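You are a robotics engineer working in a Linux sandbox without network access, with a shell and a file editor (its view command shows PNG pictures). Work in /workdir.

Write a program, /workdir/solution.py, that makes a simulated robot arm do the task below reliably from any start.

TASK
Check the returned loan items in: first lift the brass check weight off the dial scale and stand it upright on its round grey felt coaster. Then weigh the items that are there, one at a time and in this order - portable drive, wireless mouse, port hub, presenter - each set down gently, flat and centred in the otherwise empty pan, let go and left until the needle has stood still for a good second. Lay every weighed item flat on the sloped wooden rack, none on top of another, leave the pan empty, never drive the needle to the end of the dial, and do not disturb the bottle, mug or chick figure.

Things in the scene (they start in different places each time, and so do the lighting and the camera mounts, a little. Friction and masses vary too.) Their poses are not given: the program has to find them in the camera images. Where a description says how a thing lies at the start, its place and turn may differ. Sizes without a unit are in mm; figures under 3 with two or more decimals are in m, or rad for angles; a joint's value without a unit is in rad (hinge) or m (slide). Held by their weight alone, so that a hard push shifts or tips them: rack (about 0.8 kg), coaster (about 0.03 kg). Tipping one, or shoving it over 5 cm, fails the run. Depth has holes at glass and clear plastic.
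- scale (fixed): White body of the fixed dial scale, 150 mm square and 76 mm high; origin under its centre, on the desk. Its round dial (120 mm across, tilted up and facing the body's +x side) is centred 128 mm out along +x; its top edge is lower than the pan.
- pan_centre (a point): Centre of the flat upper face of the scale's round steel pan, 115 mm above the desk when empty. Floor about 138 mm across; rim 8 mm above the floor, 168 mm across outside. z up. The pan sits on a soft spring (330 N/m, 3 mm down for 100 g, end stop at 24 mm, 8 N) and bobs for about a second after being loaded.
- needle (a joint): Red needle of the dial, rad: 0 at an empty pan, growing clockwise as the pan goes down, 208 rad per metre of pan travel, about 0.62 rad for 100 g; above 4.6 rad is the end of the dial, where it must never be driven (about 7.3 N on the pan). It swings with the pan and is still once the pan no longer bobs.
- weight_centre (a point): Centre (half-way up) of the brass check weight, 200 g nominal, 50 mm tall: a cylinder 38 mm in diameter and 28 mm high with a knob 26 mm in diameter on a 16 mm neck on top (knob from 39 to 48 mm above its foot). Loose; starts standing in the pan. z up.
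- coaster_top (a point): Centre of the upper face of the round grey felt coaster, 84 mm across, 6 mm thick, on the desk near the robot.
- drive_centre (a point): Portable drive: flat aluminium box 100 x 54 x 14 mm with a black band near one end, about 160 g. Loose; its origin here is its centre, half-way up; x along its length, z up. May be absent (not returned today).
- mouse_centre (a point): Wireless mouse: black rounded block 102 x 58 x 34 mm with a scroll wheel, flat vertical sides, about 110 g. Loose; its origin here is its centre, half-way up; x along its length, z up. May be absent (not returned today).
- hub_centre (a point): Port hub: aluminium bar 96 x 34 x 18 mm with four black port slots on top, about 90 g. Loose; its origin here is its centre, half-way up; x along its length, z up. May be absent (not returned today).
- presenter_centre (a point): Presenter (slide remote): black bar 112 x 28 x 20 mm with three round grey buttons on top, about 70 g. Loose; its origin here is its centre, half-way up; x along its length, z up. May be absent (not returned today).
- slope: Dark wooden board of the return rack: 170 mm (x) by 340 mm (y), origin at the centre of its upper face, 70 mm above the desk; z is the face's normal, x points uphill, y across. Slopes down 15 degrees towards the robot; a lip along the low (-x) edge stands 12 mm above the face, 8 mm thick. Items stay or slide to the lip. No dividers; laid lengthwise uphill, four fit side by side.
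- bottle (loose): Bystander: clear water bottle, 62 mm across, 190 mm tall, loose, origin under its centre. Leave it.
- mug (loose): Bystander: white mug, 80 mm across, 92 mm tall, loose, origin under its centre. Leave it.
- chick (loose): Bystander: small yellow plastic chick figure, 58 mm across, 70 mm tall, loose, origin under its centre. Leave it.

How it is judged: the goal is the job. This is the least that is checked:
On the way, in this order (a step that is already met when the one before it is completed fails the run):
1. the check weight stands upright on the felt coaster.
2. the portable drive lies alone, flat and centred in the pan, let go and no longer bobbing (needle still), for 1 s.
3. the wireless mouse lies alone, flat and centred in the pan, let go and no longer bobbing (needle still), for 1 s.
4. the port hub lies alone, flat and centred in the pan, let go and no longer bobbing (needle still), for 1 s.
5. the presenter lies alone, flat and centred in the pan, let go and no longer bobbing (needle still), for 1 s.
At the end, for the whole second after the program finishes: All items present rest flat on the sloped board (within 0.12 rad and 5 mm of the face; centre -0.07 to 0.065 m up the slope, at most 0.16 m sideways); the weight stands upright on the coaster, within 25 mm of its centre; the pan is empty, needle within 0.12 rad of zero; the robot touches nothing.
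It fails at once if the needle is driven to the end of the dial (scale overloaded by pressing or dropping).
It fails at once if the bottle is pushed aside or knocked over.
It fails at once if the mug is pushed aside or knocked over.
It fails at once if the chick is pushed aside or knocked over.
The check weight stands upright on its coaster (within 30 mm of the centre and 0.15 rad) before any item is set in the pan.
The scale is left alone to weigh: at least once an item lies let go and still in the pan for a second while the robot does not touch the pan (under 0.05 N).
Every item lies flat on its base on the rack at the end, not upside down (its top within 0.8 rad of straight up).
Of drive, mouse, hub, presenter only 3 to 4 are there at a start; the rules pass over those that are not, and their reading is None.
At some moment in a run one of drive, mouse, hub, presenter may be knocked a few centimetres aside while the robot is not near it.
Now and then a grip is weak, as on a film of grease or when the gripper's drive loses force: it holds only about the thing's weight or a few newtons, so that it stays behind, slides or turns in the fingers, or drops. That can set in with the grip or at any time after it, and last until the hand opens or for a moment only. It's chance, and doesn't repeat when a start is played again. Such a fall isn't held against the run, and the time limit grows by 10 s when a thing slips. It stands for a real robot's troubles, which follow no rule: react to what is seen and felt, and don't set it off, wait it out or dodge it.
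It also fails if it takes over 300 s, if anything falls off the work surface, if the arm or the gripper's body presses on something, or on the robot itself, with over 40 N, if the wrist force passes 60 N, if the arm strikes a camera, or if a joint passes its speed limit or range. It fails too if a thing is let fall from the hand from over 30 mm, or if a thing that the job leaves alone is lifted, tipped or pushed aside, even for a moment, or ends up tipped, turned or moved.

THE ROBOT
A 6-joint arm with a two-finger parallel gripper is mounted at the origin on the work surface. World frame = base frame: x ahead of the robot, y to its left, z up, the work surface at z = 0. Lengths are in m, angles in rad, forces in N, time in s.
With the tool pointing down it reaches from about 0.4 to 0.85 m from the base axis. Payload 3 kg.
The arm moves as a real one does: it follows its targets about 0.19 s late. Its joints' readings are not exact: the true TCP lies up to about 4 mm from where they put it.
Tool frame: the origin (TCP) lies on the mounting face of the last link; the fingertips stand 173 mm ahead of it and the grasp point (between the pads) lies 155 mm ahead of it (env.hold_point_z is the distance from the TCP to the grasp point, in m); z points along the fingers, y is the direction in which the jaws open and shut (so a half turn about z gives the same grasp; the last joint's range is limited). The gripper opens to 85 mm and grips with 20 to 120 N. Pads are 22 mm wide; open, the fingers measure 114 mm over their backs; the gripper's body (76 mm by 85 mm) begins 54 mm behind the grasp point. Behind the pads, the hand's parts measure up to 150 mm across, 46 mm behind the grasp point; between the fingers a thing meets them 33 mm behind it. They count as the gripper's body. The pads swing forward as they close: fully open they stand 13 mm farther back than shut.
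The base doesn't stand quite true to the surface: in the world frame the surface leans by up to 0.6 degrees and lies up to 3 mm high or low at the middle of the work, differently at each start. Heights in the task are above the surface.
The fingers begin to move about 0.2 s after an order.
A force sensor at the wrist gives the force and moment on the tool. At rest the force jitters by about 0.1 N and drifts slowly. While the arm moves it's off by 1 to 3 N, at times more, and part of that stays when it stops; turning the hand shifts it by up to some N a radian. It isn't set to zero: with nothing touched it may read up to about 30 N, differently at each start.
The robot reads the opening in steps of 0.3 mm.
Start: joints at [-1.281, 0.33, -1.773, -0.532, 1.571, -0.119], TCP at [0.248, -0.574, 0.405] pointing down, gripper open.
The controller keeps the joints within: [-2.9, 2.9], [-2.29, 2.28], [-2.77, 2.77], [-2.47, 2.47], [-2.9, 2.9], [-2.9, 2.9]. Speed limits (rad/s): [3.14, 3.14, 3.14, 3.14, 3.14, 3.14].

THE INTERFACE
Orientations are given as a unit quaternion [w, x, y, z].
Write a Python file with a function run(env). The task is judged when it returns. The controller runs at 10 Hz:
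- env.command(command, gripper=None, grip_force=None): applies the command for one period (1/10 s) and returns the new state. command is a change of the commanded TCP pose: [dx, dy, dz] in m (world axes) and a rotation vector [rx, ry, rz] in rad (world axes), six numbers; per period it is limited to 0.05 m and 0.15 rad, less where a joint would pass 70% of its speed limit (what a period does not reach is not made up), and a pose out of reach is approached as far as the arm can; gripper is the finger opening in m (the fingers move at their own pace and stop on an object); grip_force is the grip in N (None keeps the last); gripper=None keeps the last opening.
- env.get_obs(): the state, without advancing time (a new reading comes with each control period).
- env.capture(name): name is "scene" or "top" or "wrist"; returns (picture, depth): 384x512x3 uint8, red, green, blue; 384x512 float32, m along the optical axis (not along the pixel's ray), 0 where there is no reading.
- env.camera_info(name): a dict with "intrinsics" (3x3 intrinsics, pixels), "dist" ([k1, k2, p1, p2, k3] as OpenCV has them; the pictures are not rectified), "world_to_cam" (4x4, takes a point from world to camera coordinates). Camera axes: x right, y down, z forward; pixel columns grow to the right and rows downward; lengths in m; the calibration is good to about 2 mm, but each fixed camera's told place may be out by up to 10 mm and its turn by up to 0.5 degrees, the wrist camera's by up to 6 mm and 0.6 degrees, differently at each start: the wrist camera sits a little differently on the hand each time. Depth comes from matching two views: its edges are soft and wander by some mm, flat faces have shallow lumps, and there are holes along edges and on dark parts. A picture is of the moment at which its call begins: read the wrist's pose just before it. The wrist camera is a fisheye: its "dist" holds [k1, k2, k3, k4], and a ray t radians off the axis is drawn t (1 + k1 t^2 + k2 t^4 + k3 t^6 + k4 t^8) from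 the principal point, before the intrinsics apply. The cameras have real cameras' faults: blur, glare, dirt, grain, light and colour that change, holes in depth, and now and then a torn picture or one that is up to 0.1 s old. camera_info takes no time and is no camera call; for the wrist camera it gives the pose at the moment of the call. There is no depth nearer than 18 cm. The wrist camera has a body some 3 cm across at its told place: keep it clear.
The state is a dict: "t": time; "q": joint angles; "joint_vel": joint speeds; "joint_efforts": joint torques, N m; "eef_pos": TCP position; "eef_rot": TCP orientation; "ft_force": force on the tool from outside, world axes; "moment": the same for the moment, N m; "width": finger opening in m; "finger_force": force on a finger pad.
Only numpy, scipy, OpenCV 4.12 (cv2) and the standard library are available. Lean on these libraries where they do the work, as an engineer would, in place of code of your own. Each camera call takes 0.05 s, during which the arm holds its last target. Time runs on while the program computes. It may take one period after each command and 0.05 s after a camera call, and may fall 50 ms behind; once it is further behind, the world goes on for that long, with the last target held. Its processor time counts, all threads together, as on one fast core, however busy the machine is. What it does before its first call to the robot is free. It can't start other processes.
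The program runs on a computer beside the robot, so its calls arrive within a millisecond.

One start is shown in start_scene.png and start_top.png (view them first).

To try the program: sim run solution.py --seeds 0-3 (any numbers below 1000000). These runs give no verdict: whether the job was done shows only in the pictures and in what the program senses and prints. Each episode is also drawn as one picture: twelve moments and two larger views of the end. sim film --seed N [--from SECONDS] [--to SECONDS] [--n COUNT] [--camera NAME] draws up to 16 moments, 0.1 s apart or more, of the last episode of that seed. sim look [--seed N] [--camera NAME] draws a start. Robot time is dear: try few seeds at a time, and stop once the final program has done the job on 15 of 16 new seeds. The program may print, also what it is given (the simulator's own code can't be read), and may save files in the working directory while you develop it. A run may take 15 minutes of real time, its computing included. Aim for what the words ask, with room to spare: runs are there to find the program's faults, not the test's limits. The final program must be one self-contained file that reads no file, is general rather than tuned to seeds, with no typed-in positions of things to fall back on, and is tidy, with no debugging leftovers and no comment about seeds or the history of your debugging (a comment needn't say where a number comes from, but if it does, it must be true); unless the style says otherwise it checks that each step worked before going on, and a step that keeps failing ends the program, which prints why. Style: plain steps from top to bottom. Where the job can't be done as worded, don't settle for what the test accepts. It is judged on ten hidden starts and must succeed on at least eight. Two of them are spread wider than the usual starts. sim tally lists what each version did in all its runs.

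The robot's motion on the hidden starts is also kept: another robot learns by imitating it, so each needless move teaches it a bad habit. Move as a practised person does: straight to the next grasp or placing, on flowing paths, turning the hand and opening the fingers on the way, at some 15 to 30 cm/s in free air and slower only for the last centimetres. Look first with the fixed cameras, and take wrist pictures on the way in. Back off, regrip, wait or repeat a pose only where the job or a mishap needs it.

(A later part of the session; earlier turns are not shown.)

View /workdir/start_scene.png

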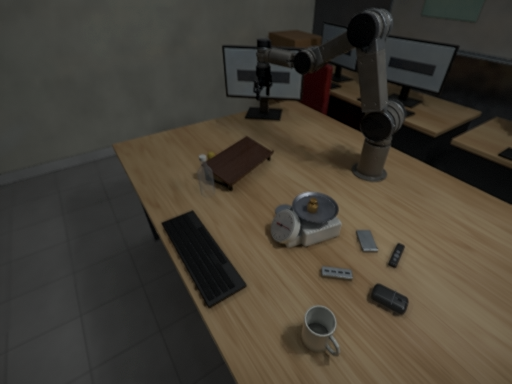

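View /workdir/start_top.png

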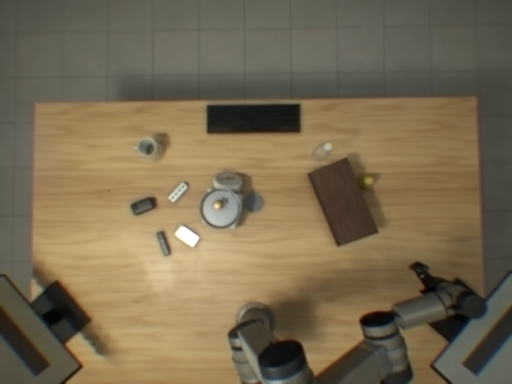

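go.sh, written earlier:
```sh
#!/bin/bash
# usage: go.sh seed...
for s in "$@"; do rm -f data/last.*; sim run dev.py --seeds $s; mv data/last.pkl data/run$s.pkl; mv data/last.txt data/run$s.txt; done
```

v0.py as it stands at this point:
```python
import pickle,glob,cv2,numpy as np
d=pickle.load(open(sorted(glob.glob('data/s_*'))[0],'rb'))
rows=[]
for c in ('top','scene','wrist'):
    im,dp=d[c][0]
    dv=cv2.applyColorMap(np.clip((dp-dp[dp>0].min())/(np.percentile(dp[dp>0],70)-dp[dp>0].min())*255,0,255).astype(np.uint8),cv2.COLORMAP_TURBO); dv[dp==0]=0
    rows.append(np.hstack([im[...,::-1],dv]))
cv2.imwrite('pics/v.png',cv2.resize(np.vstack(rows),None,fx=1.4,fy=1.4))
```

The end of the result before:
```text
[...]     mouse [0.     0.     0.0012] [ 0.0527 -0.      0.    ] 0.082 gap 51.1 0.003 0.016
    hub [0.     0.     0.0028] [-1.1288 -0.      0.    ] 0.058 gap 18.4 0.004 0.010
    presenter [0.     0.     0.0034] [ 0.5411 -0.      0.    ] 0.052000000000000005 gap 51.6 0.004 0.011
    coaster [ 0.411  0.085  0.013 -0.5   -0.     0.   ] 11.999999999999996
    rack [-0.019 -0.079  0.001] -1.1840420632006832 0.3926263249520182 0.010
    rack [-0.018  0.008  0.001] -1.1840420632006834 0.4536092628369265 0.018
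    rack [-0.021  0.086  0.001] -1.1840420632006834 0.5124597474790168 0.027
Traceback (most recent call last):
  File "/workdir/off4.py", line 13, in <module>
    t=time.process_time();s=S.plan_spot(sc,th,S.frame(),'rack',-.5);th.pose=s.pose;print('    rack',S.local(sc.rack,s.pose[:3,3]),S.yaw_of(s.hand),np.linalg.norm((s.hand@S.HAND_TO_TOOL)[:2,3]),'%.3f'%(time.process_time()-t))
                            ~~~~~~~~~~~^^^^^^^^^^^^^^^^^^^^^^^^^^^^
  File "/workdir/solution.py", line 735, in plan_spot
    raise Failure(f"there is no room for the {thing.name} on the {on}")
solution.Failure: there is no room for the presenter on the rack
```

```bash
cd /workdir; python3 mkdev.py; ./go.sh 0; cat data/run0.txt
```

```text
seed 0: ran (27.07 s, 1.48 s of it while the program computed)
  peaks (forces smoothed over 0.04 s; joint_speed as a share of its limit): {'wrist_N': 9.93, 'joint_speed': 0.24}
  printed:
      0.0 s  found: drive, mouse, hub, presenter
      9.0 s  the check weight was stopped on its way down
     10.2 s  the check weight is on the coaster
     19.4 s  the drive is weighed
     24.6 s  the drive was stopped on its way down
    stopped: the drive is not to be found
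seed 0 drawn, picture: /workdir/pics/film_17_0.png
1 run
  0.0 ## found: drive, mouse, hub, presenter
  0.0 choose Grasp cost 0.35 gap 1000.0 [ 0.489  0.078  0.115 -1.162 -0.     0.   ]
  4.8 pic6 find 168x168 d=[-13.4  -0.3  -0. ] mis 0.10 seen 0.68 rise -1.1 z 2.5
  5.1 pic7 find 168x168 d=[-13.1  -0.8  -0. ] mis 0.14 seen 0.67 rise -1.1 z 10.5
  5.1 pic7 find 26x26 d=[3.8 3.  0. ] mis 0.10 seen 1.00 rise 0.8 z 119.1
  5.1 choose Grasp cost 0.00 gap 1000.0 [ 0.48   0.079  0.126 -1.162  0.01   0.002]
  6.6 choose Spot cost 0.00 gap 16.7 [ 0.53  -0.054  0.023 -1.162  0.008  0.002]
  8.1 pic8 find 84x84 d=[ 1.  -3.1  0. ] mis 0.11 seen 0.90 rise -0.1 z 2.3
  8.3 pic9 find 84x84 d=[ 1.3 -3.2  0. ] mis 0.11 seen 0.80 rise -0.1 z 2.4
  8.3 choose Spot cost 0.00 gap 20.2 [ 0.531 -0.057  0.016 -1.162  0.009  0.   ]
  9.0 ## the check weight was stopped on its way down
  9.2 pic10 find 100x54 d=[ 1.4 -0.1 -0.9] mis 0.19 seen 0.92 rise -0.9 z 13.8
 10.2 pic11 find 26x26 d=[-0.4 -1.3  0. ] mis 0.08 seen 0.62 rise 1.3 z 8.3
 10.2 ## the check weight is on the coaster
 10.2 choose Grasp cost 0.09 gap 104.5 [ 0.469  0.458  0.013 -1.028  0.009  0.003]
 12.9 pic12 find 100x54 d=[0.8 0.5 0.9] mis 0.09 seen 0.78 rise 0.0 z 5.3
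 13.1 pic13 find 100x54 d=[0.5 0.6 1.2] mis 0.09 seen 0.84 rise -0.1 z 5.4
 13.1 choose Grasp cost 0.11 gap 98.4 [ 0.469  0.458  0.004 -1.008  0.007  0.004]
 14.4 choose Spot cost 0.00 gap 1000.0 [ 0.492  0.081  0.12  -1.088  0.01   0.003]
 19.4 pic23 find 100x54 d=[ 0.7 -0.1  0.2] mis 0.08 seen 0.75 rise 0.1 z 111.9
 19.4 ## the drive is weighed
 19.4 choose Grasp cost 0.03 gap 33.7 [ 0.492  0.081  0.111 -1.084  0.01   0.002]
 21.0 choose Spot cost 0.02 gap 1000.0 [ 0.436 -0.307  0.071 -1.169 -0.227 -0.096]
 23.7 pic24 find 170x340 d=[-15.8   8.2  -0.3] mis 0.05 seen 0.71 rise 0.0 z 66.1
 23.9 pic25 find 170x340 d=[-10.8   8.8  -1.1] mis 0.10 seen 0.56 rise -0.0 z 67.4
 23.9 choose Spot cost 0.06 gap 1000.0 [ 0.44  -0.293  0.061 -1.187 -0.226 -0.105]
 24.6 ## the drive was stopped on its way down
 24.8 pic26 find 102x58 d=[-1.6  0.6  0.5] mis 0.16 seen 0.96 rise 0.6 z 11.7
 25.6 pic27 find 100x54 d=[-1.9 -2.5  0.4] mis 0.15 seen 0.64 rise 5.3 z 60.4
```

```bash
cd /workdir; cat > show.py <<'E'
import pickle,sys,cv2,numpy as np
LOG,PICS,EV=pickle.load(open(f'data/run{sys.argv[1]}.pkl','rb'))
ims=[]
for i in map(int,sys.argv[2:]):
    c,o,info,(im,dp)=PICS[i]
    lo,hi=(.17,.42) if c=='wrist' else (.9,1.3)
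    dv=cv2.applyColorMap(np.clip((dp-lo)/(hi-lo)*255,0,255).astype(np.uint8),cv2.COLORMAP_TURBO);dv[dp==0]=0
    t=np.hstack([im[...,::-1],dv]);cv2.putText(t,'%d t=%.1f z=%.3f'%(i,o['t'],o['eef_pos'][2]),(5,15),0,.5,(0,255,0));ims.append(t)
if len(ims)%2: ims.append(0*ims[0])
cv2.imwrite('pics/v.png',np.vstack([np.hstack(ims[i:i+2]) for i in range(0,len(ims),2)]))
E
python3 show.py 0 6 8 12 23 24 27
cat > tr.py <<'E'
import pickle,sys,numpy as np,solution as S
np.set_printoptions(precision=3,suppress=True,linewidth=200)
LOG,PICS,EV=pickle.load(open(f'data/run{sys.argv[1]}.pkl','rb'))
a,b=map(float,sys.argv[2:4]);prev=None
for l in LOG:
    T=np.eye(4);T[:3,:3]=S.Rotation.from_quat(l['eef_rot'],scalar_first=True).as_matrix();T[:3,3]=l['eef_pos'];h=S.coords(T@S.inv(S.HAND_TO_TOOL))
    if a<=l['t']<=b and prev is not None: print('%.2f'%l['t'],np.round(h[:3]*1000,1),h[3:],'v %.2f'%(np.linalg.norm(h[:3]-prev[1][:3])/(l['t']-prev[0])),np.round(l['ft_force']-LOG[0]['ft_force'],1),'w %.1f/%.0f f %.1f'%(l['width']*1e3,l['g']*1e3,l['finger_force']),'q3 %.2f'%l['q'][2])
    prev=l['t'],h
E
python3 tr.py 0 0 30
```

View /workdir/pics/v.png

```text
1.79 [ 248.1 -571.7  232.2] [-1.162  0.     0.   ] v 0.02 [-1.6 -0.8  0.1] w 85.4/62 f 0.0 q3 -1.78
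1.89 [ 250.7 -562.9  232.1] [-1.164  0.003  0.001] v 0.09 [ 0.2 -0.5 -0. ] w 84.9/62 f 0.0 q3 -1.80
1.99 [ 256.4 -549.1  233.8] [-1.164  0.002  0.001] v 0.15 [-0.2 -0.3  0.1] w 72.8/62 f 0.0 q3 -1.83
2.09 [ 264.  -529.6  235.8] [-1.163  0.002  0.001] v 0.21 [-0.2 -0.3 -0.2] w 62.2/62 f 0.0 q3 -1.88
2.19 [ 272.9 -506.7  238.1] [-1.163  0.002  0.001] v 0.25 [-0.8 -0.1 -0.1] w 61.9/62 f 0.0 q3 -1.93
2.29 [ 282.1 -482.3  240.4] [-1.163  0.001  0.001] v 0.26 [0.3 0.4 0.4] w 61.9/62 f 0.0 q3 -1.97
2.39 [ 291.5 -457.5  242.9] [-1.163  0.001  0.   ] v 0.27 [-0.5 -0.6 -0.6] w 61.9/62 f 0.0 q3 -2.02
2.49 [ 301.3 -433.   246. ] [-1.163 -0.003 -0.001] v 0.26 [-1.  -0.1 -0.5] w 61.9/62 f 0.0 q3 -2.06
2.59 [ 311.3 -409.   249.7] [-1.163 -0.008 -0.004] v 0.26 [-0.8 -0.4  0.6] w 61.9/62 f 0.0 q3 -2.10
2.69 [ 320.8 -383.7  252. ] [-1.163 -0.007 -0.005] v 0.27 [-0.6  0.  -0.2] w 61.9/62 f 0.0 q3 -2.13
2.79 [ 330.3 -358.4  254.2] [-1.163 -0.007 -0.005] v 0.27 [ 0.3  0.3 -0.6] w 61.9/62 f 0.0 q3 -2.16
2.89 [ 339.8 -333.2  256.5] [-1.163 -0.007 -0.005] v 0.27 [-0.2 -1.1  0.5] w 61.9/62 f 0.0 q3 -2.19
2.99 [ 349.2 -307.9  258.8] [-1.163 -0.007 -0.006] v 0.27 [-0.3 -1.1  0.2] w 61.9/62 f 0.0 q3 -2.21
3.09 [ 358.7 -282.6  261. ] [-1.163 -0.007 -0.006] v 0.27 [0.  1.4 0.5] w 61.9/62 f 0.0 q3 -2.23
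3.19 [ 368.1 -257.3  263.3] [-1.163 -0.006 -0.007] v 0.27 [-0.2 -0.7  0.4] w 61.9/62 f 0.0 q3 -2.24
3.29 [ 377.6 -232.1  265.6] [-1.163 -0.006 -0.007] v 0.27 [ 0.  -0.2 -0.2] w 61.9/62 f 0.0 q3 -2.25
3.39 [ 387.  -206.8  267.8] [-1.163 -0.006 -0.007] v 0.27 [-0.8 -0.4  0.4] w 61.9/62 f 0.0 q3 -2.25
3.49 [ 396.4 -181.5  270. ] [-1.163 -0.005 -0.008] v 0.27 [ 0.   0.7 -0.3] w 61.9/62 f 0.0 q3 -2.25
3.59 [ 404.9 -155.7  270.7] [-1.163 -0.003 -0.005] v 0.27 [-0.4  0.4  0.2] w 61.9/62 f 0.0 q3 -2.25
3.69 [ 412.4 -129.5  269.9] [-1.163 -0.    -0.   ] v 0.27 [-0.5 -0.5 -0.7] w 61.9/62 f 0.0 q3 -2.25
3.79 [ 421.5 -104.3  273.6] [-1.163 -0.001 -0.003] v 0.27 [-0.  -0.7  0.1] w 61.9/62 f 0.0 q3 -2.24
3.89 [430.9 -79.2 277.7] [-1.163 -0.003 -0.007] v 0.27 [ 0.2  0.1 -0.5] w 61.9/62 f 0.0 q3 -2.23
3.99 [440.2 -54.1 280.3] [-1.163 -0.002 -0.008] v 0.27 [-0.3  0.9  0.7] w 61.9/62 f 0.0 q3 -2.21
4.09 [449.5 -29.  282.7] [-1.163 -0.002 -0.008] v 0.27 [ 0.  -0.3  0.3] w 61.9/62 f 0.0 q3 -2.19
4.19 [458.8  -4.  285.1] [-1.163 -0.001 -0.008] v 0.27 [ 0.4 -0.9  0.3] w 61.9/62 f 0.0 q3 -2.16
4.29 [467.7  20.4 286.9] [-1.163 -0.001 -0.008] v 0.26 [-0.2  0.5  0.6] w 61.9/62 f 0.0 q3 -2.14
4.39 [473.9  41.8 285.2] [-1.163 -0.    -0.001] v 0.22 [-0.3  1.1  0.7] w 61.9/62 f 0.0 q3 -2.12
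4.49 [479.1  58.4 280.7] [-1.162  0.     0.001] v 0.18 [-0.   1.1  0.1] w 61.9/62 f 0.0 q3 -2.11
4.59 [484.9  69.1 274.9] [-1.162 -0.    -0.003] v 0.14 [ 0.1  0.7 -0.9] w 61.9/62 f 0.0 q3 -2.11
4.69 [489.2  74.4 266.4] [-1.162  0.    -0.009] v 0.11 [-0.3 -0.3  1. ] w 61.9/62 f 0.0 q3 -2.12
4.84 [490.1  77.  247.8] [-1.162  0.    -0.008] v 0.13 [-0.2  0.1  0.3] w 61.9/62 f 0.0 q3 -2.15
5.07 [490.1  77.8 228.9] [-1.162  0.    -0.007] v 0.08 [-0.  -0.3 -0.2] w 61.9/62 f 0.0 q3 -2.19
5.17 [489.8  77.9 221.6] [-1.162  0.    -0.005] v 0.07 [-0.5 -1.  -0.1] w 61.9/62 f 0.0 q3 -2.20
5.27 [488.5  77.9 213.6] [-1.162  0.    -0.002] v 0.08 [ 0.5 -0.6  0.3] w 61.9/62 f 0.0 q3 -2.22
5.37 [486.6  77.9 205.7] [-1.162  0.    -0.001] v 0.08 [-0.   0.1  0.6] w 61.9/62 f 0.0 q3 -2.24
5.47 [484.5  77.9 197.4] [-1.162  0.     0.   ] v 0.09 [-0.5  0.2  0.6] w 61.9/62 f 0.0 q3 -2.25
5.57 [482.6  78.3 187. ] [-1.162  0.002  0.001] v 0.11 [-0.6 -0.4  1. ] w 61.9/62 f 0.0 q3 -2.28
5.67 [481.4  78.6 174.3] [-1.162  0.003  0.001] v 0.13 [0.6 0.2 1. ] w 61.9/62 f 0.0 q3 -2.30
5.77 [480.9  78.7 161.3] [-1.162  0.004  0.001] v 0.13 [ 0.3 -0.3  0.2] w 61.9/62 f 0.0 q3 -2.32
5.87 [480.6  78.7 149.7] [-1.162  0.004  0.001] v 0.12 [ 0.1 -0.5  0.3] w 61.9/62 f 0.0 q3 -2.33
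5.97 [480.4  78.7 140.4] [-1.162  0.004  0.002] v 0.09 [ 0.4 -0.   0.8] w 61.9/62 f 0.0 q3 -2.35
6.07 [480.2  78.9 134.1] [-1.162  0.005  0.002] v 0.06 [-0.   0.5  0.4] w 61.9/62 f 0.0 q3 -2.35
6.17 [480.1  79.3 130.1] [-1.162  0.006  0.002] v 0.04 [-0.4  0.1  0.5] w 61.9/62 f 0.0 q3 -2.36
6.27 [480.1  79.5 127.8] [-1.162  0.007  0.002] v 0.02 [-0.3 -0.3  0. ] w 61.9/0 f 0.0 q3 -2.36
6.37 [480.1  79.6 126.8] [-1.162  0.008  0.002] v 0.01 [-0.1  0.1  0.3] w 61.9/0 f 0.0 q3 -2.36
6.47 [480.   79.7 126.4] [-1.162  0.008  0.002] v 0.00 [-0.2  0.2  0.4] w 48.8/0 f 0.0 q3 -2.36
6.57 [480.   79.7 126.2] [-1.162  0.008  0.002] v 0.00 [-0.3 -0.2  0.2] w 36.4/0 f 27.0 q3 -2.36
6.67 [480.1  79.7 126.2] [-1.162  0.008  0.002] v 0.00 [-0.5 -0.1  0.4] w 36.4/0 f 27.0 q3 -2.36
6.77 [480.   79.7 126.4] [-1.162  0.008  0.002] v 0.00 [1.3 0.  0.5] w 36.4/0 f 27.0 q3 -2.36
6.87 [477.   79.7 128.3] [-1.161  0.008  0.01 ] v 0.04 [-1.2  0.2 -2. ] w 36.4/0 f 26.9 q3 -2.36
6.97 [476.8  79.7 136.2] [-1.161  0.008  0.011] v 0.08 [-0.4  0.3 -2.1] w 36.4/0 f 26.7 q3 -2.35
7.07 [478.2  77.1 145.9] [-1.159  0.009  0.01 ] v 0.10 [-0.6  0.8 -1.5] w 36.4/0 f 26.7 q3 -2.34
7.17 [481.5  69.3 154.8] [-1.159  0.009  0.01 ] v 0.12 [-0.3  1.8 -0.5] w 36.4/0 f 26.7 q3 -2.32
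7.27 [487.1  55.6 161.2] [-1.158  0.009  0.009] v 0.16 [-1.   1.6 -1.5] w 36.4/0 f 26.7 q3 -2.30
7.37 [495.2  36.2 166.7] [-1.159  0.009  0.004] v 0.22 [ 0.1  0.8 -0.5] w 36.4/0 f 26.7 q3 -2.28
7.47 [504.3  14.1 168.3] [-1.159  0.009 -0.   ] v 0.24 [-0.3  0.7 -0.7] w 36.4/0 f 26.7 q3 -2.26
7.57 [510.6  -7.3 162.4] [-1.159  0.01   0.008] v 0.23 [-0.   0.1 -2.7] w 36.4/0 f 26.7 q3 -2.24
7.67 [517.2 -25.5 154.2] [-1.159  0.011  0.009] v 0.21 [-0.5 -0.2 -2. ] w 36.4/0 f 26.7 q3 -2.22
7.77 [522.1 -38.8 142.5] [-1.16   0.011  0.009] v 0.18 [-0.2 -0.1 -1.4] w 36.4/0 f 26.7 q3 -2.22
7.87 [526.  -47.1 129.2] [-1.16   0.011  0.007] v 0.16 [-0.  -0.3 -1.5] w 36.4/0 f 26.7 q3 -2.22
7.97 [530.5 -51.5 116.8] [-1.16   0.009  0.   ] v 0.14 [ 0.3 -0.3 -0.9] w 36.4/0 f 26.7 q3 -2.22
8.12 [531.3 -53.2  97. ] [-1.16   0.009  0.   ] v 0.13 [-0.6  0.2 -1.5] w 36.4/0 f 25.2 q3 -2.23
8.27 [531.4 -53.4  82.3] [-1.16   0.009  0.   ] v 0.10 [ 0.1  0.4 -1.8] w 36.4/0 f 25.2 q3 -2.24
8.37 [531.4 -53.7  73.8] [-1.16   0.009 -0.   ] v 0.08 [-0.3 -0.6 -1.9] w 36.4/0 f 25.2 q3 -2.24
8.47 [531.1 -54.3  64.5] [-1.161  0.009  0.   ] v 0.09 [-0.6 -0.1 -1.8] w 36.4/0 f 25.2 q3 -2.24
8.57 [531.  -55.1  55.3] [-1.161  0.009  0.001] v 0.09 [ 0.3 -0.1 -2.2] w 36.4/0 f 25.2 q3 -2.24
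8.67 [530.8 -56.   46.1] [-1.162  0.01   0.001] v 0.09 [-0.1 -0.5 -2.3] w 36.4/0 f 25.2 q3 -2.24
8.77 [530.2 -56.6  36.6] [-1.162  0.01   0.003] v 0.10 [ 0.7 -0.  -2.1] w 36.4/0 f 25.2 q3 -2.24
8.87 [529.4 -56.8  28. ] [-1.162  0.01   0.005] v 0.09 [-0.4  0.1 -2.7] w 36.4/0 f 25.2 q3 -2.24
8.97 [529.  -56.8  22.3] [-1.162  0.01   0.004] v 0.06 [ 1.  -0.   4.4] w 36.4/0 f 31.9 q3 -2.24
9.07 [529.  -56.8  19.1] [-1.162  0.01   0.004] v 0.03 [-6.3 -0.1 15.8] w 36.4/56 f 38.1 q3 -2.24
9.22 [529.2 -56.9  19.1] [-1.161  0.01   0.004] v 0.00 [-0.6 -0.2  0.2] w 42.3/56 f 0.0 q3 -2.24
9.32 [529.  -57.3  19.3] [-1.162  0.01   0.005] v 0.01 [-0.1  0.   0.2] w 55.5/56 f 0.0 q3 -2.24
9.42 [529.  -57.5  20.5] [-1.162  0.011  0.005] v 0.01 [-0.1 -0.  -0. ] w 56.0/56 f 0.0 q3 -2.24
9.52 [529.4 -57.7  23.9] [-1.162  0.01   0.004] v 0.04 [-0.4  0.1 -0.5] w 56.0/56 f 0.0 q3 -2.24
9.62 [530.1 -58.   31.2] [-1.162  0.01   0.003] v 0.07 [ 0.8  0.  -0. ] w 56.0/56 f 0.0 q3 -2.24
9.72 [530.8 -58.2  42.6] [-1.162  0.01   0.002] v 0.11 [-0.6 -0.1 -0.7] w 56.0/56 f 0.0 q3 -2.24
9.82 [530.3 -58.3  57.6] [-1.162  0.01   0.003] v 0.15 [ 0.3  0.2 -0.5] w 56.0/56 f 0.0 q3 -2.24
9.92 [528.3 -57.9  74.2] [-1.162  0.011  0.008] v 0.17 [-1.2  0.8 -1.4] w 56.0/56 f 0.0 q3 -2.24
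10.02 [528.  -58.   92.9] [-1.162  0.012  0.009] v 0.19 [-0.6  0.9 -0.5] w 56.0/56 f 0.0 q3 -2.23
10.12 [528.2 -58.2 111. ] [-1.162  0.011  0.008] v 0.18 [ 0.9 -0.1 -0.4] w 56.0/56 f 0.0 q3 -2.22
10.22 [528.1 -58.3 126.1] [-1.162  0.011  0.008] v 0.15 [-0.8  0.3  0.6] w 56.0/56 f 0.0 q3 -2.21
10.37 [528.  -58.3 140.4] [-1.162  0.011  0.008] v 0.10 [-0.2 -0.3  0.1] w 56.0/56 f 0.0 q3 -2.20
10.47 [527.8 -58.  146.1] [-1.161  0.011  0.007] v 0.06 [ 0.4 -1.   0.4] w 56.0/78 f 0.0 q3 -2.19
10.57 [527.6 -50.7 150.6] [-1.162  0.011  0.005] v 0.09 [-0.2 -1.3  0.2] w 56.0/78 f 0.0 q3 -2.19
10.67 [528.7 -35.9 155.9] [-1.158  0.01   0.   ] v 0.16 [ 0.6 -1.1  1.2] w 68.9/78 f 0.0 q3 -2.19
10.77 [528.2 -15.  160. ] [-1.152  0.01  -0.004] v 0.21 [-0.8 -0.9  1. ] w 77.9/78 f 0.0 q3 -2.20
10.87 [525.7   9.5 161.6] [-1.145  0.01  -0.004] v 0.25 [-1.  -1.   0.2] w 77.9/78 f 0.0 q3 -2.20
10.97 [522.8  35.5 162.4] [-1.138  0.01  -0.004] v 0.26 [0.1 0.2 0. ] w 77.9/78 f 0.0 q3 -2.21
11.07 [519.9  62.1 162.8] [-1.131  0.01  -0.004] v 0.27 [ 0.6  0.1 -0.2] w 77.9/78 f 0.0 q3 -2.21
11.17 [516.   88.9 162.8] [-1.124  0.01  -0.003] v 0.27 [-1.4  0.5 -0. ] w 77.9/78 f 0.0 q3 -2.21
11.27 [510.4 115.5 162.6] [-1.117  0.01  -0.001] v 0.27 [-1.2 -0.  -0.1] w 77.9/78 f 0.0 q3 -2.21
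11.37 [507.3 142.6 163.9] [-1.11   0.012 -0.003] v 0.27 [-0.7 -0.5  0.4] w 77.9/78 f 0.0 q3 -2.20
11.47 [504.3 169.3 164.1] [-1.103  0.012 -0.003] v 0.27 [-0.7 -0.3 -1.1] w 77.9/78 f 0.0 q3 -2.18
11.57 [501.3 196.1 164. ] [-1.096  0.013 -0.003] v 0.27 [-0.9  0.2  0.2] w 77.9/78 f 0.0 q3 -2.17
11.67 [498.2 222.9 163.6] [-1.089  0.013 -0.003] v 0.27 [-0.6 -0.8  0.9] w 77.9/78 f 0.0 q3 -2.14
11.77 [495.2 249.7 163.1] [-1.082  0.013 -0.003] v 0.27 [-0.7 -0.7  0.4] w 77.9/78 f 0.0 q3 -2.11
11.87 [492.1 276.5 162.4] [-1.075  0.014 -0.003] v 0.27 [-1.8 -0.4  0.4] w 77.9/78 f 0.0 q3 -2.08
11.97 [489.  303.3 161.6] [-1.068  0.014 -0.003] v 0.27 [-0.4 -0.3 -0.2] w 77.9/78 f 0.0 q3 -2.05
12.07 [486.  330.2 160.8] [-1.061  0.014 -0.003] v 0.27 [-0.2 -0.2  0. ] w 77.9/78 f 0.0 q3 -2.01
12.17 [482.9 357.  160. ] [-1.054  0.015 -0.003] v 0.27 [-0.7 -0.2 -0.6] w 77.9/78 f 0.0 q3 -1.97
12.27 [479.8 383.7 159.2] [-1.047  0.015 -0.003] v 0.27 [-1.   0.7  0.1] w 77.9/78 f 0.0 q3 -1.92
12.37 [476.8 408.3 157.2] [-1.041  0.016 -0.003] v 0.25 [-0.5  1.  -0.2] w 77.9/78 f 0.0 q3 -1.87
12.47 [474.1 428.4 152.7] [-1.035  0.016 -0.002] v 0.21 [-1.2  1.9  1.4] w 77.9/78 f 0.0 q3 -1.84
12.57 [470.8 441.5 143.2] [-1.031  0.011  0.005] v 0.17 [-1.1  2.   0. ] w 77.9/78 f 0.0 q3 -1.81
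12.67 [469.5 449.3 131.9] [-1.029  0.01   0.006] v 0.14 [-1.6  0.2  0.4] w 77.9/78 f 0.0 q3 -1.80
12.77 [469.5 453.3 119.1] [-1.029  0.011  0.005] v 0.13 [-1.3  0.2  0.4] w 77.9/78 f 0.0 q3 -1.80
12.92 [471.6 456.9 102.2] [-1.028  0.014  0.   ] v 0.12 [-0.9 -0.2  0.2] w 77.9/78 f 0.0 q3 -1.80
13.07 [471.  457.7  85.8] [-1.028  0.014  0.001] v 0.11 [-0.4  0.6  0.3] w 77.9/78 f 0.0 q3 -1.81
13.17 [470.1 457.7  76.4] [-1.028  0.013  0.002] v 0.09 [-1.2  0.3  0.9] w 77.9/78 f 0.0 q3 -1.81
13.27 [469.6 457.7  67.2] [-1.027  0.012  0.003] v 0.09 [-1.3  0.6  0.2] w 77.9/78 f 0.0 q3 -1.81
13.37 [469.4 457.8  58.2] [-1.027  0.011  0.004] v 0.09 [-0.7  0.5  0.2] w 77.9/78 f 0.0 q3 -1.81
13.47 [469.1 457.7  47.9] [-1.02   0.011  0.005] v 0.10 [-1.3  0.5  0.9] w 77.9/78 f 0.0 q3 -1.81
13.57 [468.5 457.2  36. ] [-1.014  0.009  0.007] v 0.12 [-1.3  0.5  0.1] w 77.9/78 f 0.0 q3 -1.81
13.67 [467.8 456.3  24.3] [-1.011  0.006  0.008] v 0.12 [-0.6  0.4  0.2] w 77.9/78 f 0.0 q3 -1.81
13.77 [467.  455.6  14.7] [-1.009  0.004  0.01 ] v 0.10 [-1.4  0.1  0.3] w 77.9/78 f 0.0 q3 -1.81
13.87 [467.8 456.3   9.6] [-1.008  0.005  0.008] v 0.05 [-1.3  0.3  0.4] w 77.9/78 f 0.0 q3 -1.81
13.97 [468.5 456.8   6.7] [-1.008  0.006  0.006] v 0.03 [-1.5  0.2  0.7] w 77.9/78 f 0.0 q3 -1.81
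14.07 [468.9 457.1   5.1] [-1.008  0.007  0.005] v 0.02 [-1.   0.5  0.4] w 77.9/0 f 0.0 q3 -1.81
14.17 [469.2 457.3   4.4] [-1.008  0.007  0.005] v 0.01 [-1.   0.5  0.5] w 77.9/0 f 0.0 q3 -1.81
14.27 [469.3 457.4   4.2] [-1.008  0.007  0.004] v 0.00 [-1.3 -0.   0.5] w 65.3/0 f 0.0 q3 -1.80
14.37 [469.6 457.6   4.4] [-1.007  0.008  0.003] v 0.00 [-0.5  1.2  1.5] w 53.4/0 f 27.8 q3 -1.80
14.47 [469.7 457.6   4.5] [-1.007  0.008  0.003] v 0.00 [-0.7  0.2  0.1] w 53.4/0 f 27.8 q3 -1.80
14.57 [469.7 457.6   4.5] [-1.007  0.008  0.003] v 0.00 [-0.7  0.2  0.4] w 53.4/0 f 27.8 q3 -1.80
14.67 [470.1 457.9   8.5] [-1.007  0.008  0.003] v 0.04 [-1.2 -0.  -2.6] w 53.4/0 f 27.6 q3 -1.80
14.77 [470.2 458.   19. ] [-1.004  0.01   0.   ] v 0.11 [-0.2  1.  -1. ] w 53.4/0 f 27.6 q3 -1.81
14.87 [468.9 452.5  30.9] [-1.002  0.01   0.   ] v 0.13 [-1.6  0.7 -2.8] w 53.4/0 f 27.6 q3 -1.83
14.97 [469.8 440.6  44.4] [-1.003  0.011 -0.   ] v 0.18 [-1.5  1.  -1.2] w 53.4/0 f 27.6 q3 -1.86
15.07 [471.3 423.   58.4] [-1.007  0.011 -0.001] v 0.23 [-1.2  1.2 -1.1] w 53.4/0 f 27.6 q3 -1.90
15.17 [473.  402.   72.5] [-1.012  0.011 -0.001] v 0.25 [-1.7  1.5 -1.5] w 53.4/0 f 27.6 q3 -1.94
15.27 [474.8 379.6  86.7] [-1.017  0.01  -0.001] v 0.27 [-0.8  0.4 -1.9] w 53.4/0 f 27.6 q3 -1.99
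15.37 [476.5 356.8 100.8] [-1.021  0.01  -0.001] v 0.27 [-0.5 -0.2 -1.9] w 53.4/0 f 27.6 q3 -2.03
15.47 [478.2 333.7 114.8] [-1.026  0.01  -0.002] v 0.27 [-0.9  0.3 -1.8] w 53.4/0 f 27.6 q3 -2.06
15.57 [479.9 310.5 128.8] [-1.031  0.01  -0.002] v 0.27 [-0.3 -0.1 -1.4] w 53.4/0 f 27.6 q3 -2.09
15.67 [481.6 286.9 141.6] [-1.036  0.01  -0.002] v 0.27 [ 0.3  0.3 -1.8] w 53.4/0 f 27.6 q3 -2.12
15.77 [483.2 262.7 151.9] [-1.041  0.01  -0.003] v 0.26 [-0.4  0.2 -1.1] w 53.4/0 f 27.6 q3 -2.14
15.87 [485.  237.5 159.2] [-1.047  0.01  -0.003] v 0.26 [-0.   1.1 -1.8] w 53.4/0 f 27.6 q3 -2.16
15.97 [486.7 211.5 163.3] [-1.052  0.009 -0.003] v 0.26 [-0.6  0.9 -2. ] w 53.4/0 f 27.6 q3 -2.19
16.07 [488.5 184.8 165.1] [-1.058  0.009 -0.003] v 0.27 [ 0.2 -0.3 -1.2] w 53.4/0 f 27.6 q3 -2.21
16.17 [489.8 158.1 165.2] [-1.064  0.008 -0.   ] v 0.27 [-0.7 -0.5 -1.2] w 53.4/0 f 27.6 q3 -2.23
16.27 [489.8 133.2 162.7] [-1.069  0.008  0.006] v 0.25 [-0.3 -1.1 -2. ] w 53.4/0 f 27.6 q3 -2.25
16.37 [491.1 112.9 159.9] [-1.074  0.008  0.005] v 0.21 [-0.5 -1.4 -2. ] w 53.4/0 f 27.6 q3 -2.27
16.47 [492.8  98.2 157.3] [-1.077  0.008 -0.002] v 0.15 [-0.9 -0.5 -0.5] w 53.4/0 f 27.6 q3 -2.28
16.57 [492.9  89.1 149.6] [-1.081  0.008 -0.001] v 0.12 [-0.7 -0.2 -1.6] w 53.4/0 f 27.6 q3 -2.30
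16.67 [492.9  85.1 142. ] [-1.083  0.008 -0.001] v 0.09 [-0.5  0.3 -1.2] w 53.4/0 f 27.6 q3 -2.31
16.77 [492.7  83.1 135.1] [-1.084  0.008  0.   ] v 0.07 [-0.8 -0.1 -1.7] w 53.4/0 f 27.6 q3 -2.31
16.87 [492.4  82.  129.5] [-1.086  0.008  0.002] v 0.06 [-0.2 -0.  -1.6] w 53.4/0 f 27.6 q3 -2.32
16.97 [492.2  81.3 125.3] [-1.087  0.008  0.002] v 0.04 [-0.8 -0.2 -1.7] w 53.4/0 f 27.6 q3 -2.32
17.07 [492.1  81.  122.4] [-1.087  0.008  0.003] v 0.03 [-0.4 -0.1 -1.6] w 53.4/0 f 27.6 q3 -2.33
17.17 [492.   80.8 120.7] [-1.088  0.008  0.003] v 0.02 [-0.6  0.1 -1.4] w 53.4/72 f 27.6 q3 -2.33
17.27 [492.   80.8 120. ] [-1.088  0.008  0.003] v 0.01 [-0.5  0.2 -1.7] w 53.4/72 f 27.6 q3 -2.33
17.37 [492.2  80.7 119.9] [-1.088  0.008  0.003] v 0.00 [-0.6  0.   0.2] w 66.3/72 f 0.0 q3 -2.33
17.47 [492.2  80.7 119.9] [-1.088  0.008  0.003] v 0.00 [-0.5 -0.3  0.3] w 72.0/72 f 0.0 q3 -2.33
17.57 [491.9  80.6 120.3] [-1.088  0.008  0.003] v 0.01 [-0.4  0.7 -0.8] w 72.0/72 f 0.0 q3 -2.33
17.67 [488.7  80.5 123.7] [-1.088  0.008  0.012] v 0.05 [-1.5  0.4 -0.8] w 72.0/72 f 0.0 q3 -2.33
17.77 [488.7  80.4 134.3] [-1.089  0.008  0.012] v 0.11 [-0.9  0.1 -0.8] w 72.0/72 f 0.0 q3 -2.32
17.87 [489.3  80.3 149.4] [-1.089  0.008  0.012] v 0.15 [-0.1  0.6  0. ] w 72.0/72 f 0.0 q3 -2.30
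17.97 [489.7  80.2 165.2] [-1.088  0.008  0.011] v 0.16 [-0.5  0.9  1.1] w 72.0/72 f 0.0 q3 -2.28
18.07 [489.8  80.1 178.3] [-1.088  0.008  0.011] v 0.13 [-0.7  0.9  0.8] w 72.0/72 f 0.0 q3 -2.26
18.22 [489.9  80.1 190.4] [-1.088  0.009  0.01 ] v 0.08 [-0.9 -0.5  0.4] w 72.0/72 f 0.0 q3 -2.24
18.37 [491.   80.2 196. ] [-1.088  0.01   0.007] v 0.04 [-0.6 -0.1  0.8] w 72.0/72 f 0.0 q3 -2.23
18.52 [491.6  80.2 198.1] [-1.088  0.01   0.005] v 0.01 [-0.5  0.1  0.4] w 72.0/72 f 0.0 q3 -2.23
18.67 [491.9  80.2 198.9] [-1.087  0.01   0.004] v 0.01 [-0.7  0.2  0.1] w 72.0/72 f 0.0 q3 -2.23
18.82 [492.   80.2 199.2] [-1.087  0.01   0.004] v 0.00 [-0.7  0.5  0.2] w 72.0/72 f 0.0 q3 -2.23
18.97 [492.1  80.2 199.3] [-1.087  0.01   0.003] v 0.00 [-0.7  0.4  0.1] w 72.0/72 f 0.0 q3 -2.23
19.12 [492.1  80.2 199.4] [-1.087  0.01   0.003] v 0.00 [-0.4  0.2  0.3] w 72.0/72 f 0.0 q3 -2.23
19.27 [492.2  80.2 199.4] [-1.087  0.01   0.003] v 0.00 [-0.5  0.2  0.1] w 72.0/72 f 0.0 q3 -2.23
19.42 [492.2  80.2 199.4] [-1.087  0.01   0.003] v 0.00 [-0.5  0.   0.4] w 72.0/72 f 0.0 q3 -2.23
19.57 [492.2  80.2 199.4] [-1.087  0.01   0.003] v 0.00 [-0.4 -0.   0.3] w 72.0/78 f 0.0 q3 -2.23
19.67 [492.3  80.2 199.5] [-1.087  0.01   0.003] v 0.00 [-1.6  0.3 -1.1] w 72.0/78 f 0.0 q3 -2.23
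19.77 [494.9  80.2 198.2] [-1.087  0.01  -0.006] v 0.03 [-0.1  0.1  1.6] w 77.9/78 f 0.0 q3 -2.23
19.87 [494.5  80.2 188.7] [-1.087  0.01  -0.004] v 0.10 [-1.1 -0.7  0.1] w 77.9/78 f 0.0 q3 -2.24
19.97 [494.7  80.2 176.8] [-1.087  0.01  -0.004] v 0.12 [-0.4 -0.5  0.9] w 77.9/78 f 0.0 q3 -2.26
20.07 [494.9  80.2 163.1] [-1.087  0.01  -0.004] v 0.14 [-0.   0.1 -0.5] w 77.9/78 f 0.0 q3 -2.28
20.17 [494.9  80.2 149.6] [-1.087  0.01  -0.003] v 0.13 [-0.4 -0.4  0.4] w 77.9/78 f 0.0 q3 -2.30
20.27 [494.9  80.2 137.8] [-1.087  0.01  -0.003] v 0.12 [-0.3 -0.4  0.3] w 77.9/78 f 0.0 q3 -2.31
20.37 [494.9  80.2 128.4] [-1.087  0.01  -0.003] v 0.09 [-0.7 -0.4  0.5] w 77.9/78 f 0.0 q3 -2.32
20.47 [494.5  80.2 121.6] [-1.087  0.01  -0.003] v 0.07 [-0.6 -0.   0.3] w 77.9/78 f 0.0 q3 -2.33
20.57 [493.7  80.2 116.5] [-1.087  0.01  -0.001] v 0.05 [-0.5  0.2  0.1] w 77.9/78 f 0.0 q3 -2.33
20.67 [493.1  80.3 113.5] [-1.087  0.01   0.   ] v 0.03 [-0.3  0.4 -0.1] w 77.9/0 f 0.0 q3 -2.33
20.77 [492.7  80.4 112.1] [-1.087  0.011  0.001] v 0.02 [-0.7  0.3  0.5] w 77.9/0 f 0.0 q3 -2.33
20.87 [492.5  80.4 111.4] [-1.087  0.011  0.002] v 0.01 [-0.6  0.3  0.3] w 65.3/0 f 0.0 q3 -2.34
20.97 [492.4  80.4 111.1] [-1.087  0.011  0.002] v 0.00 [-0.8  0.1 -0.4] w 53.1/0 f 34.2 q3 -2.34
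21.07 [492.4  80.4 111.1] [-1.087  0.011  0.002] v 0.00 [-0.9  0.2  0.6] w 53.1/0 f 34.2 q3 -2.34
21.17 [492.4  80.4 111.3] [-1.087  0.011  0.002] v 0.00 [0.5 0.3 0.4] w 53.1/0 f 34.2 q3 -2.34
21.27 [489.9  80.4 113.7] [-1.087  0.011  0.009] v 0.03 [ 0.3  0.4 -0.9] w 53.1/0 f 34.1 q3 -2.34
21.37 [488.5  80.4 120.9] [-1.087  0.011  0.012] v 0.07 [-0.7  0.3 -1.9] w 53.1/0 f 33.9 q3 -2.33
21.47 [488.3  80.4 131.8] [-1.085  0.011  0.011] v 0.11 [-0.4 -0.4 -1.7] w 53.1/0 f 34.0 q3 -2.32
21.57 [487.1  77.2 142.7] [-1.083  0.011  0.009] v 0.11 [-0.1  1.7 -1.8] w 53.1/0 f 34.0 q3 -2.32
21.67 [486.5  66.4 152.7] [-1.084  0.004  0.002] v 0.15 [-0.7  1.7 -2.3] w 53.1/0 f 34.0 q3 -2.32
21.77 [486.7  48.6 161.9] [-1.088 -0.008 -0.01 ] v 0.20 [ 0.2  1.8 -0.2] w 53.1/0 f 34.0 q3 -2.32
21.87 [482.   26.3 164.8] [-1.093 -0.023 -0.012] v 0.23 [ 0.3  0.7 -0.1] w 53.1/0 f 34.0 q3 -2.34
21.97 [476.3   1.5 165.8] [-1.099 -0.038 -0.014] v 0.25 [-1.   0.9 -1.4] w 53.1/0 f 34.0 q3 -2.36
22.07 [471.9 -24.4 167.9] [-1.104 -0.055 -0.022] v 0.26 [ 0.3  0.1 -0.9] w 53.1/0 f 34.0 q3 -2.38
22.17 [467.3 -50.6 169.6] [-1.11  -0.071 -0.029] v 0.27 [-0.5  0.9 -2.6] w 53.1/0 f 34.0 q3 -2.40
22.27 [462.6 -77.  171.3] [-1.116 -0.088 -0.037] v 0.27 [-0.2  0.5 -1.2] w 53.1/0 f 34.0 q3 -2.41
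22.37 [ 458.1 -103.5  174. ] [-1.122 -0.106 -0.047] v 0.27 [-0.4  1.7 -2.8] w 53.1/0 f 33.9 q3 -2.43
22.47 [ 454.  -130.2  178.2] [-1.128 -0.125 -0.06 ] v 0.27 [-1.   0.6 -2.1] w 53.1/0 f 34.0 q3 -2.43
22.57 [ 449.3 -156.7  180.4] [-1.134 -0.143 -0.068] v 0.27 [-0.6  0.4 -1.4] w 53.1/0 f 34.0 q3 -2.44
22.67 [ 444.5 -183.2  182.2] [-1.14  -0.161 -0.076] v 0.27 [ 0.   0.  -1.9] w 53.1/0 f 34.0 q3 -2.44
22.77 [ 438.8 -208.9  182.6] [-1.146 -0.177 -0.081] v 0.26 [-0.5 -0.7 -1.4] w 53.1/0 f 34.0 q3 -2.44
22.87 [ 432.8 -231.7  180.5] [-1.151 -0.19  -0.083] v 0.24 [ 0.9  0.8 -2.4] w 53.1/0 f 34.0 q3 -2.44
22.97 [ 429.1 -251.   176.9] [-1.155 -0.202 -0.087] v 0.20 [-1.5 -0.6 -2.5] w 53.1/0 f 34.0 q3 -2.44
23.07 [ 427.4 -265.8  170.5] [-1.158 -0.21  -0.091] v 0.16 [-1.  -0.6 -1.1] w 53.1/0 f 34.0 q3 -2.43
23.17 [ 427.1 -275.3  160.2] [-1.16  -0.216 -0.092] v 0.14 [-0.8  0.1 -2.4] w 53.1/0 f 34.0 q3 -2.43
23.27 [ 427.7 -281.3  147.6] [-1.161 -0.218 -0.092] v 0.14 [-0.4 -0.4 -2.5] w 53.1/0 f 34.0 q3 -2.43
23.37 [ 428.7 -285.6  134.4] [-1.161 -0.219 -0.092] v 0.14 [ 0.4  0.4 -2.2] w 53.1/0 f 34.0 q3 -2.43
23.47 [ 429.6 -288.9  122.5] [-1.161 -0.22  -0.091] v 0.12 [-0.1 -0.9 -3.1] w 53.1/0 f 34.0 q3 -2.42
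23.57 [ 430.3 -291.1  113.3] [-1.161 -0.22  -0.091] v 0.09 [ 0.7 -0.2 -3.2] w 53.1/0 f 34.0 q3 -2.42
23.72 [ 431.5 -294.5  106.3] [-1.163 -0.223 -0.093] v 0.05 [-0.2  0.  -2.6] w 53.1/0 f 34.0 q3 -2.41
23.87 [ 432.  -296.7  104.5] [-1.165 -0.225 -0.095] v 0.02 [-0.1  0.1 -2.8] w 53.1/0 f 34.0 q3 -2.41
23.97 [ 432.1 -297.4  104.1] [-1.165 -0.226 -0.095] v 0.01 [ 0.1  0.1 -2.8] w 53.1/0 f 34.0 q3 -2.41
24.07 [ 432.4 -297.6  103.3] [-1.166 -0.227 -0.097] v 0.01 [-0.2  0.2 -2.8] w 53.1/0 f 34.0 q3 -2.41
24.17 [ 432.7 -297.9  100.7] [-1.174 -0.229 -0.099] v 0.03 [-0.2 -0.2 -2.1] w 53.1/0 f 34.0 q3 -2.41
24.27 [ 433.9 -296.2   95.1] [-1.18  -0.23  -0.101] v 0.06 [ 0.4 -0.3 -2.1] w 53.1/0 f 34.0 q3 -2.41
24.37 [ 434.9 -293.5   86.8] [-1.184 -0.229 -0.102] v 0.09 [-0.2  0.2 -2.2] w 53.1/0 f 34.0 q3 -2.41
24.47 [ 434.9 -291.9   77.6] [-1.186 -0.227 -0.1  ] v 0.09 [-0.4 -0.1 -2.7] w 53.1/0 f 34.0 q3 -2.41
24.57 [ 435.9 -292.4   70.9] [-1.187 -0.227 -0.101] v 0.07 [-2.4  0.6  6.6] w 53.1/0 f 35.0 q3 -2.40
24.67 [ 437.2 -293.2   67.6] [-1.187 -0.229 -0.104] v 0.04 [-0.9 -1.2  8. ] w 53.1/72 f 35.3 q3 -2.39
24.82 [ 437.3 -293.3   67.6] [-1.187 -0.229 -0.104] v 0.00 [-0.6  0.2 -1.7] w 59.1/72 f 0.0 q3 -2.39
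24.92 [ 437.8 -293.7   69.7] [-1.188 -0.231 -0.106] v 0.02 [ 0.1 -0.  -0.8] w 71.5/72 f 0.0 q3 -2.39
25.02 [ 437.  -293.1   70.4] [-1.188 -0.23  -0.104] v 0.01 [ 0.1 -0.2 -1.1] w 72.0/72 f 0.0 q3 -2.40
25.12 [ 436.  -292.2   73. ] [-1.187 -0.229 -0.103] v 0.03 [ 0.1 -0.4 -1.5] w 72.0/72 f 0.0 q3 -2.40
25.22 [ 435.  -290.7   79.3] [-1.186 -0.228 -0.102] v 0.07 [ 0.6 -0.7 -0.8] w 72.0/72 f 0.0 q3 -2.41
25.32 [ 434.1 -288.4   90.2] [-1.184 -0.229 -0.102] v 0.11 [-0.1 -0.7 -1.3] w 72.0/72 f 0.0 q3 -2.42
25.42 [ 432.8 -285.1  105.3] [-1.184 -0.229 -0.102] v 0.16 [-0.   0.5 -1.3] w 72.0/72 f 0.0 q3 -2.43
25.52 [ 431.3 -281.3  122.4] [-1.184 -0.229 -0.102] v 0.18 [ 0.7 -0.8 -1.6] w 72.0/72 f 0.0 q3 -2.44
25.62 [ 429.8 -277.7  138. ] [-1.184 -0.229 -0.103] v 0.16 [ 0.4 -0.5 -0.6] w 72.0/72 f 0.0 q3 -2.44
```

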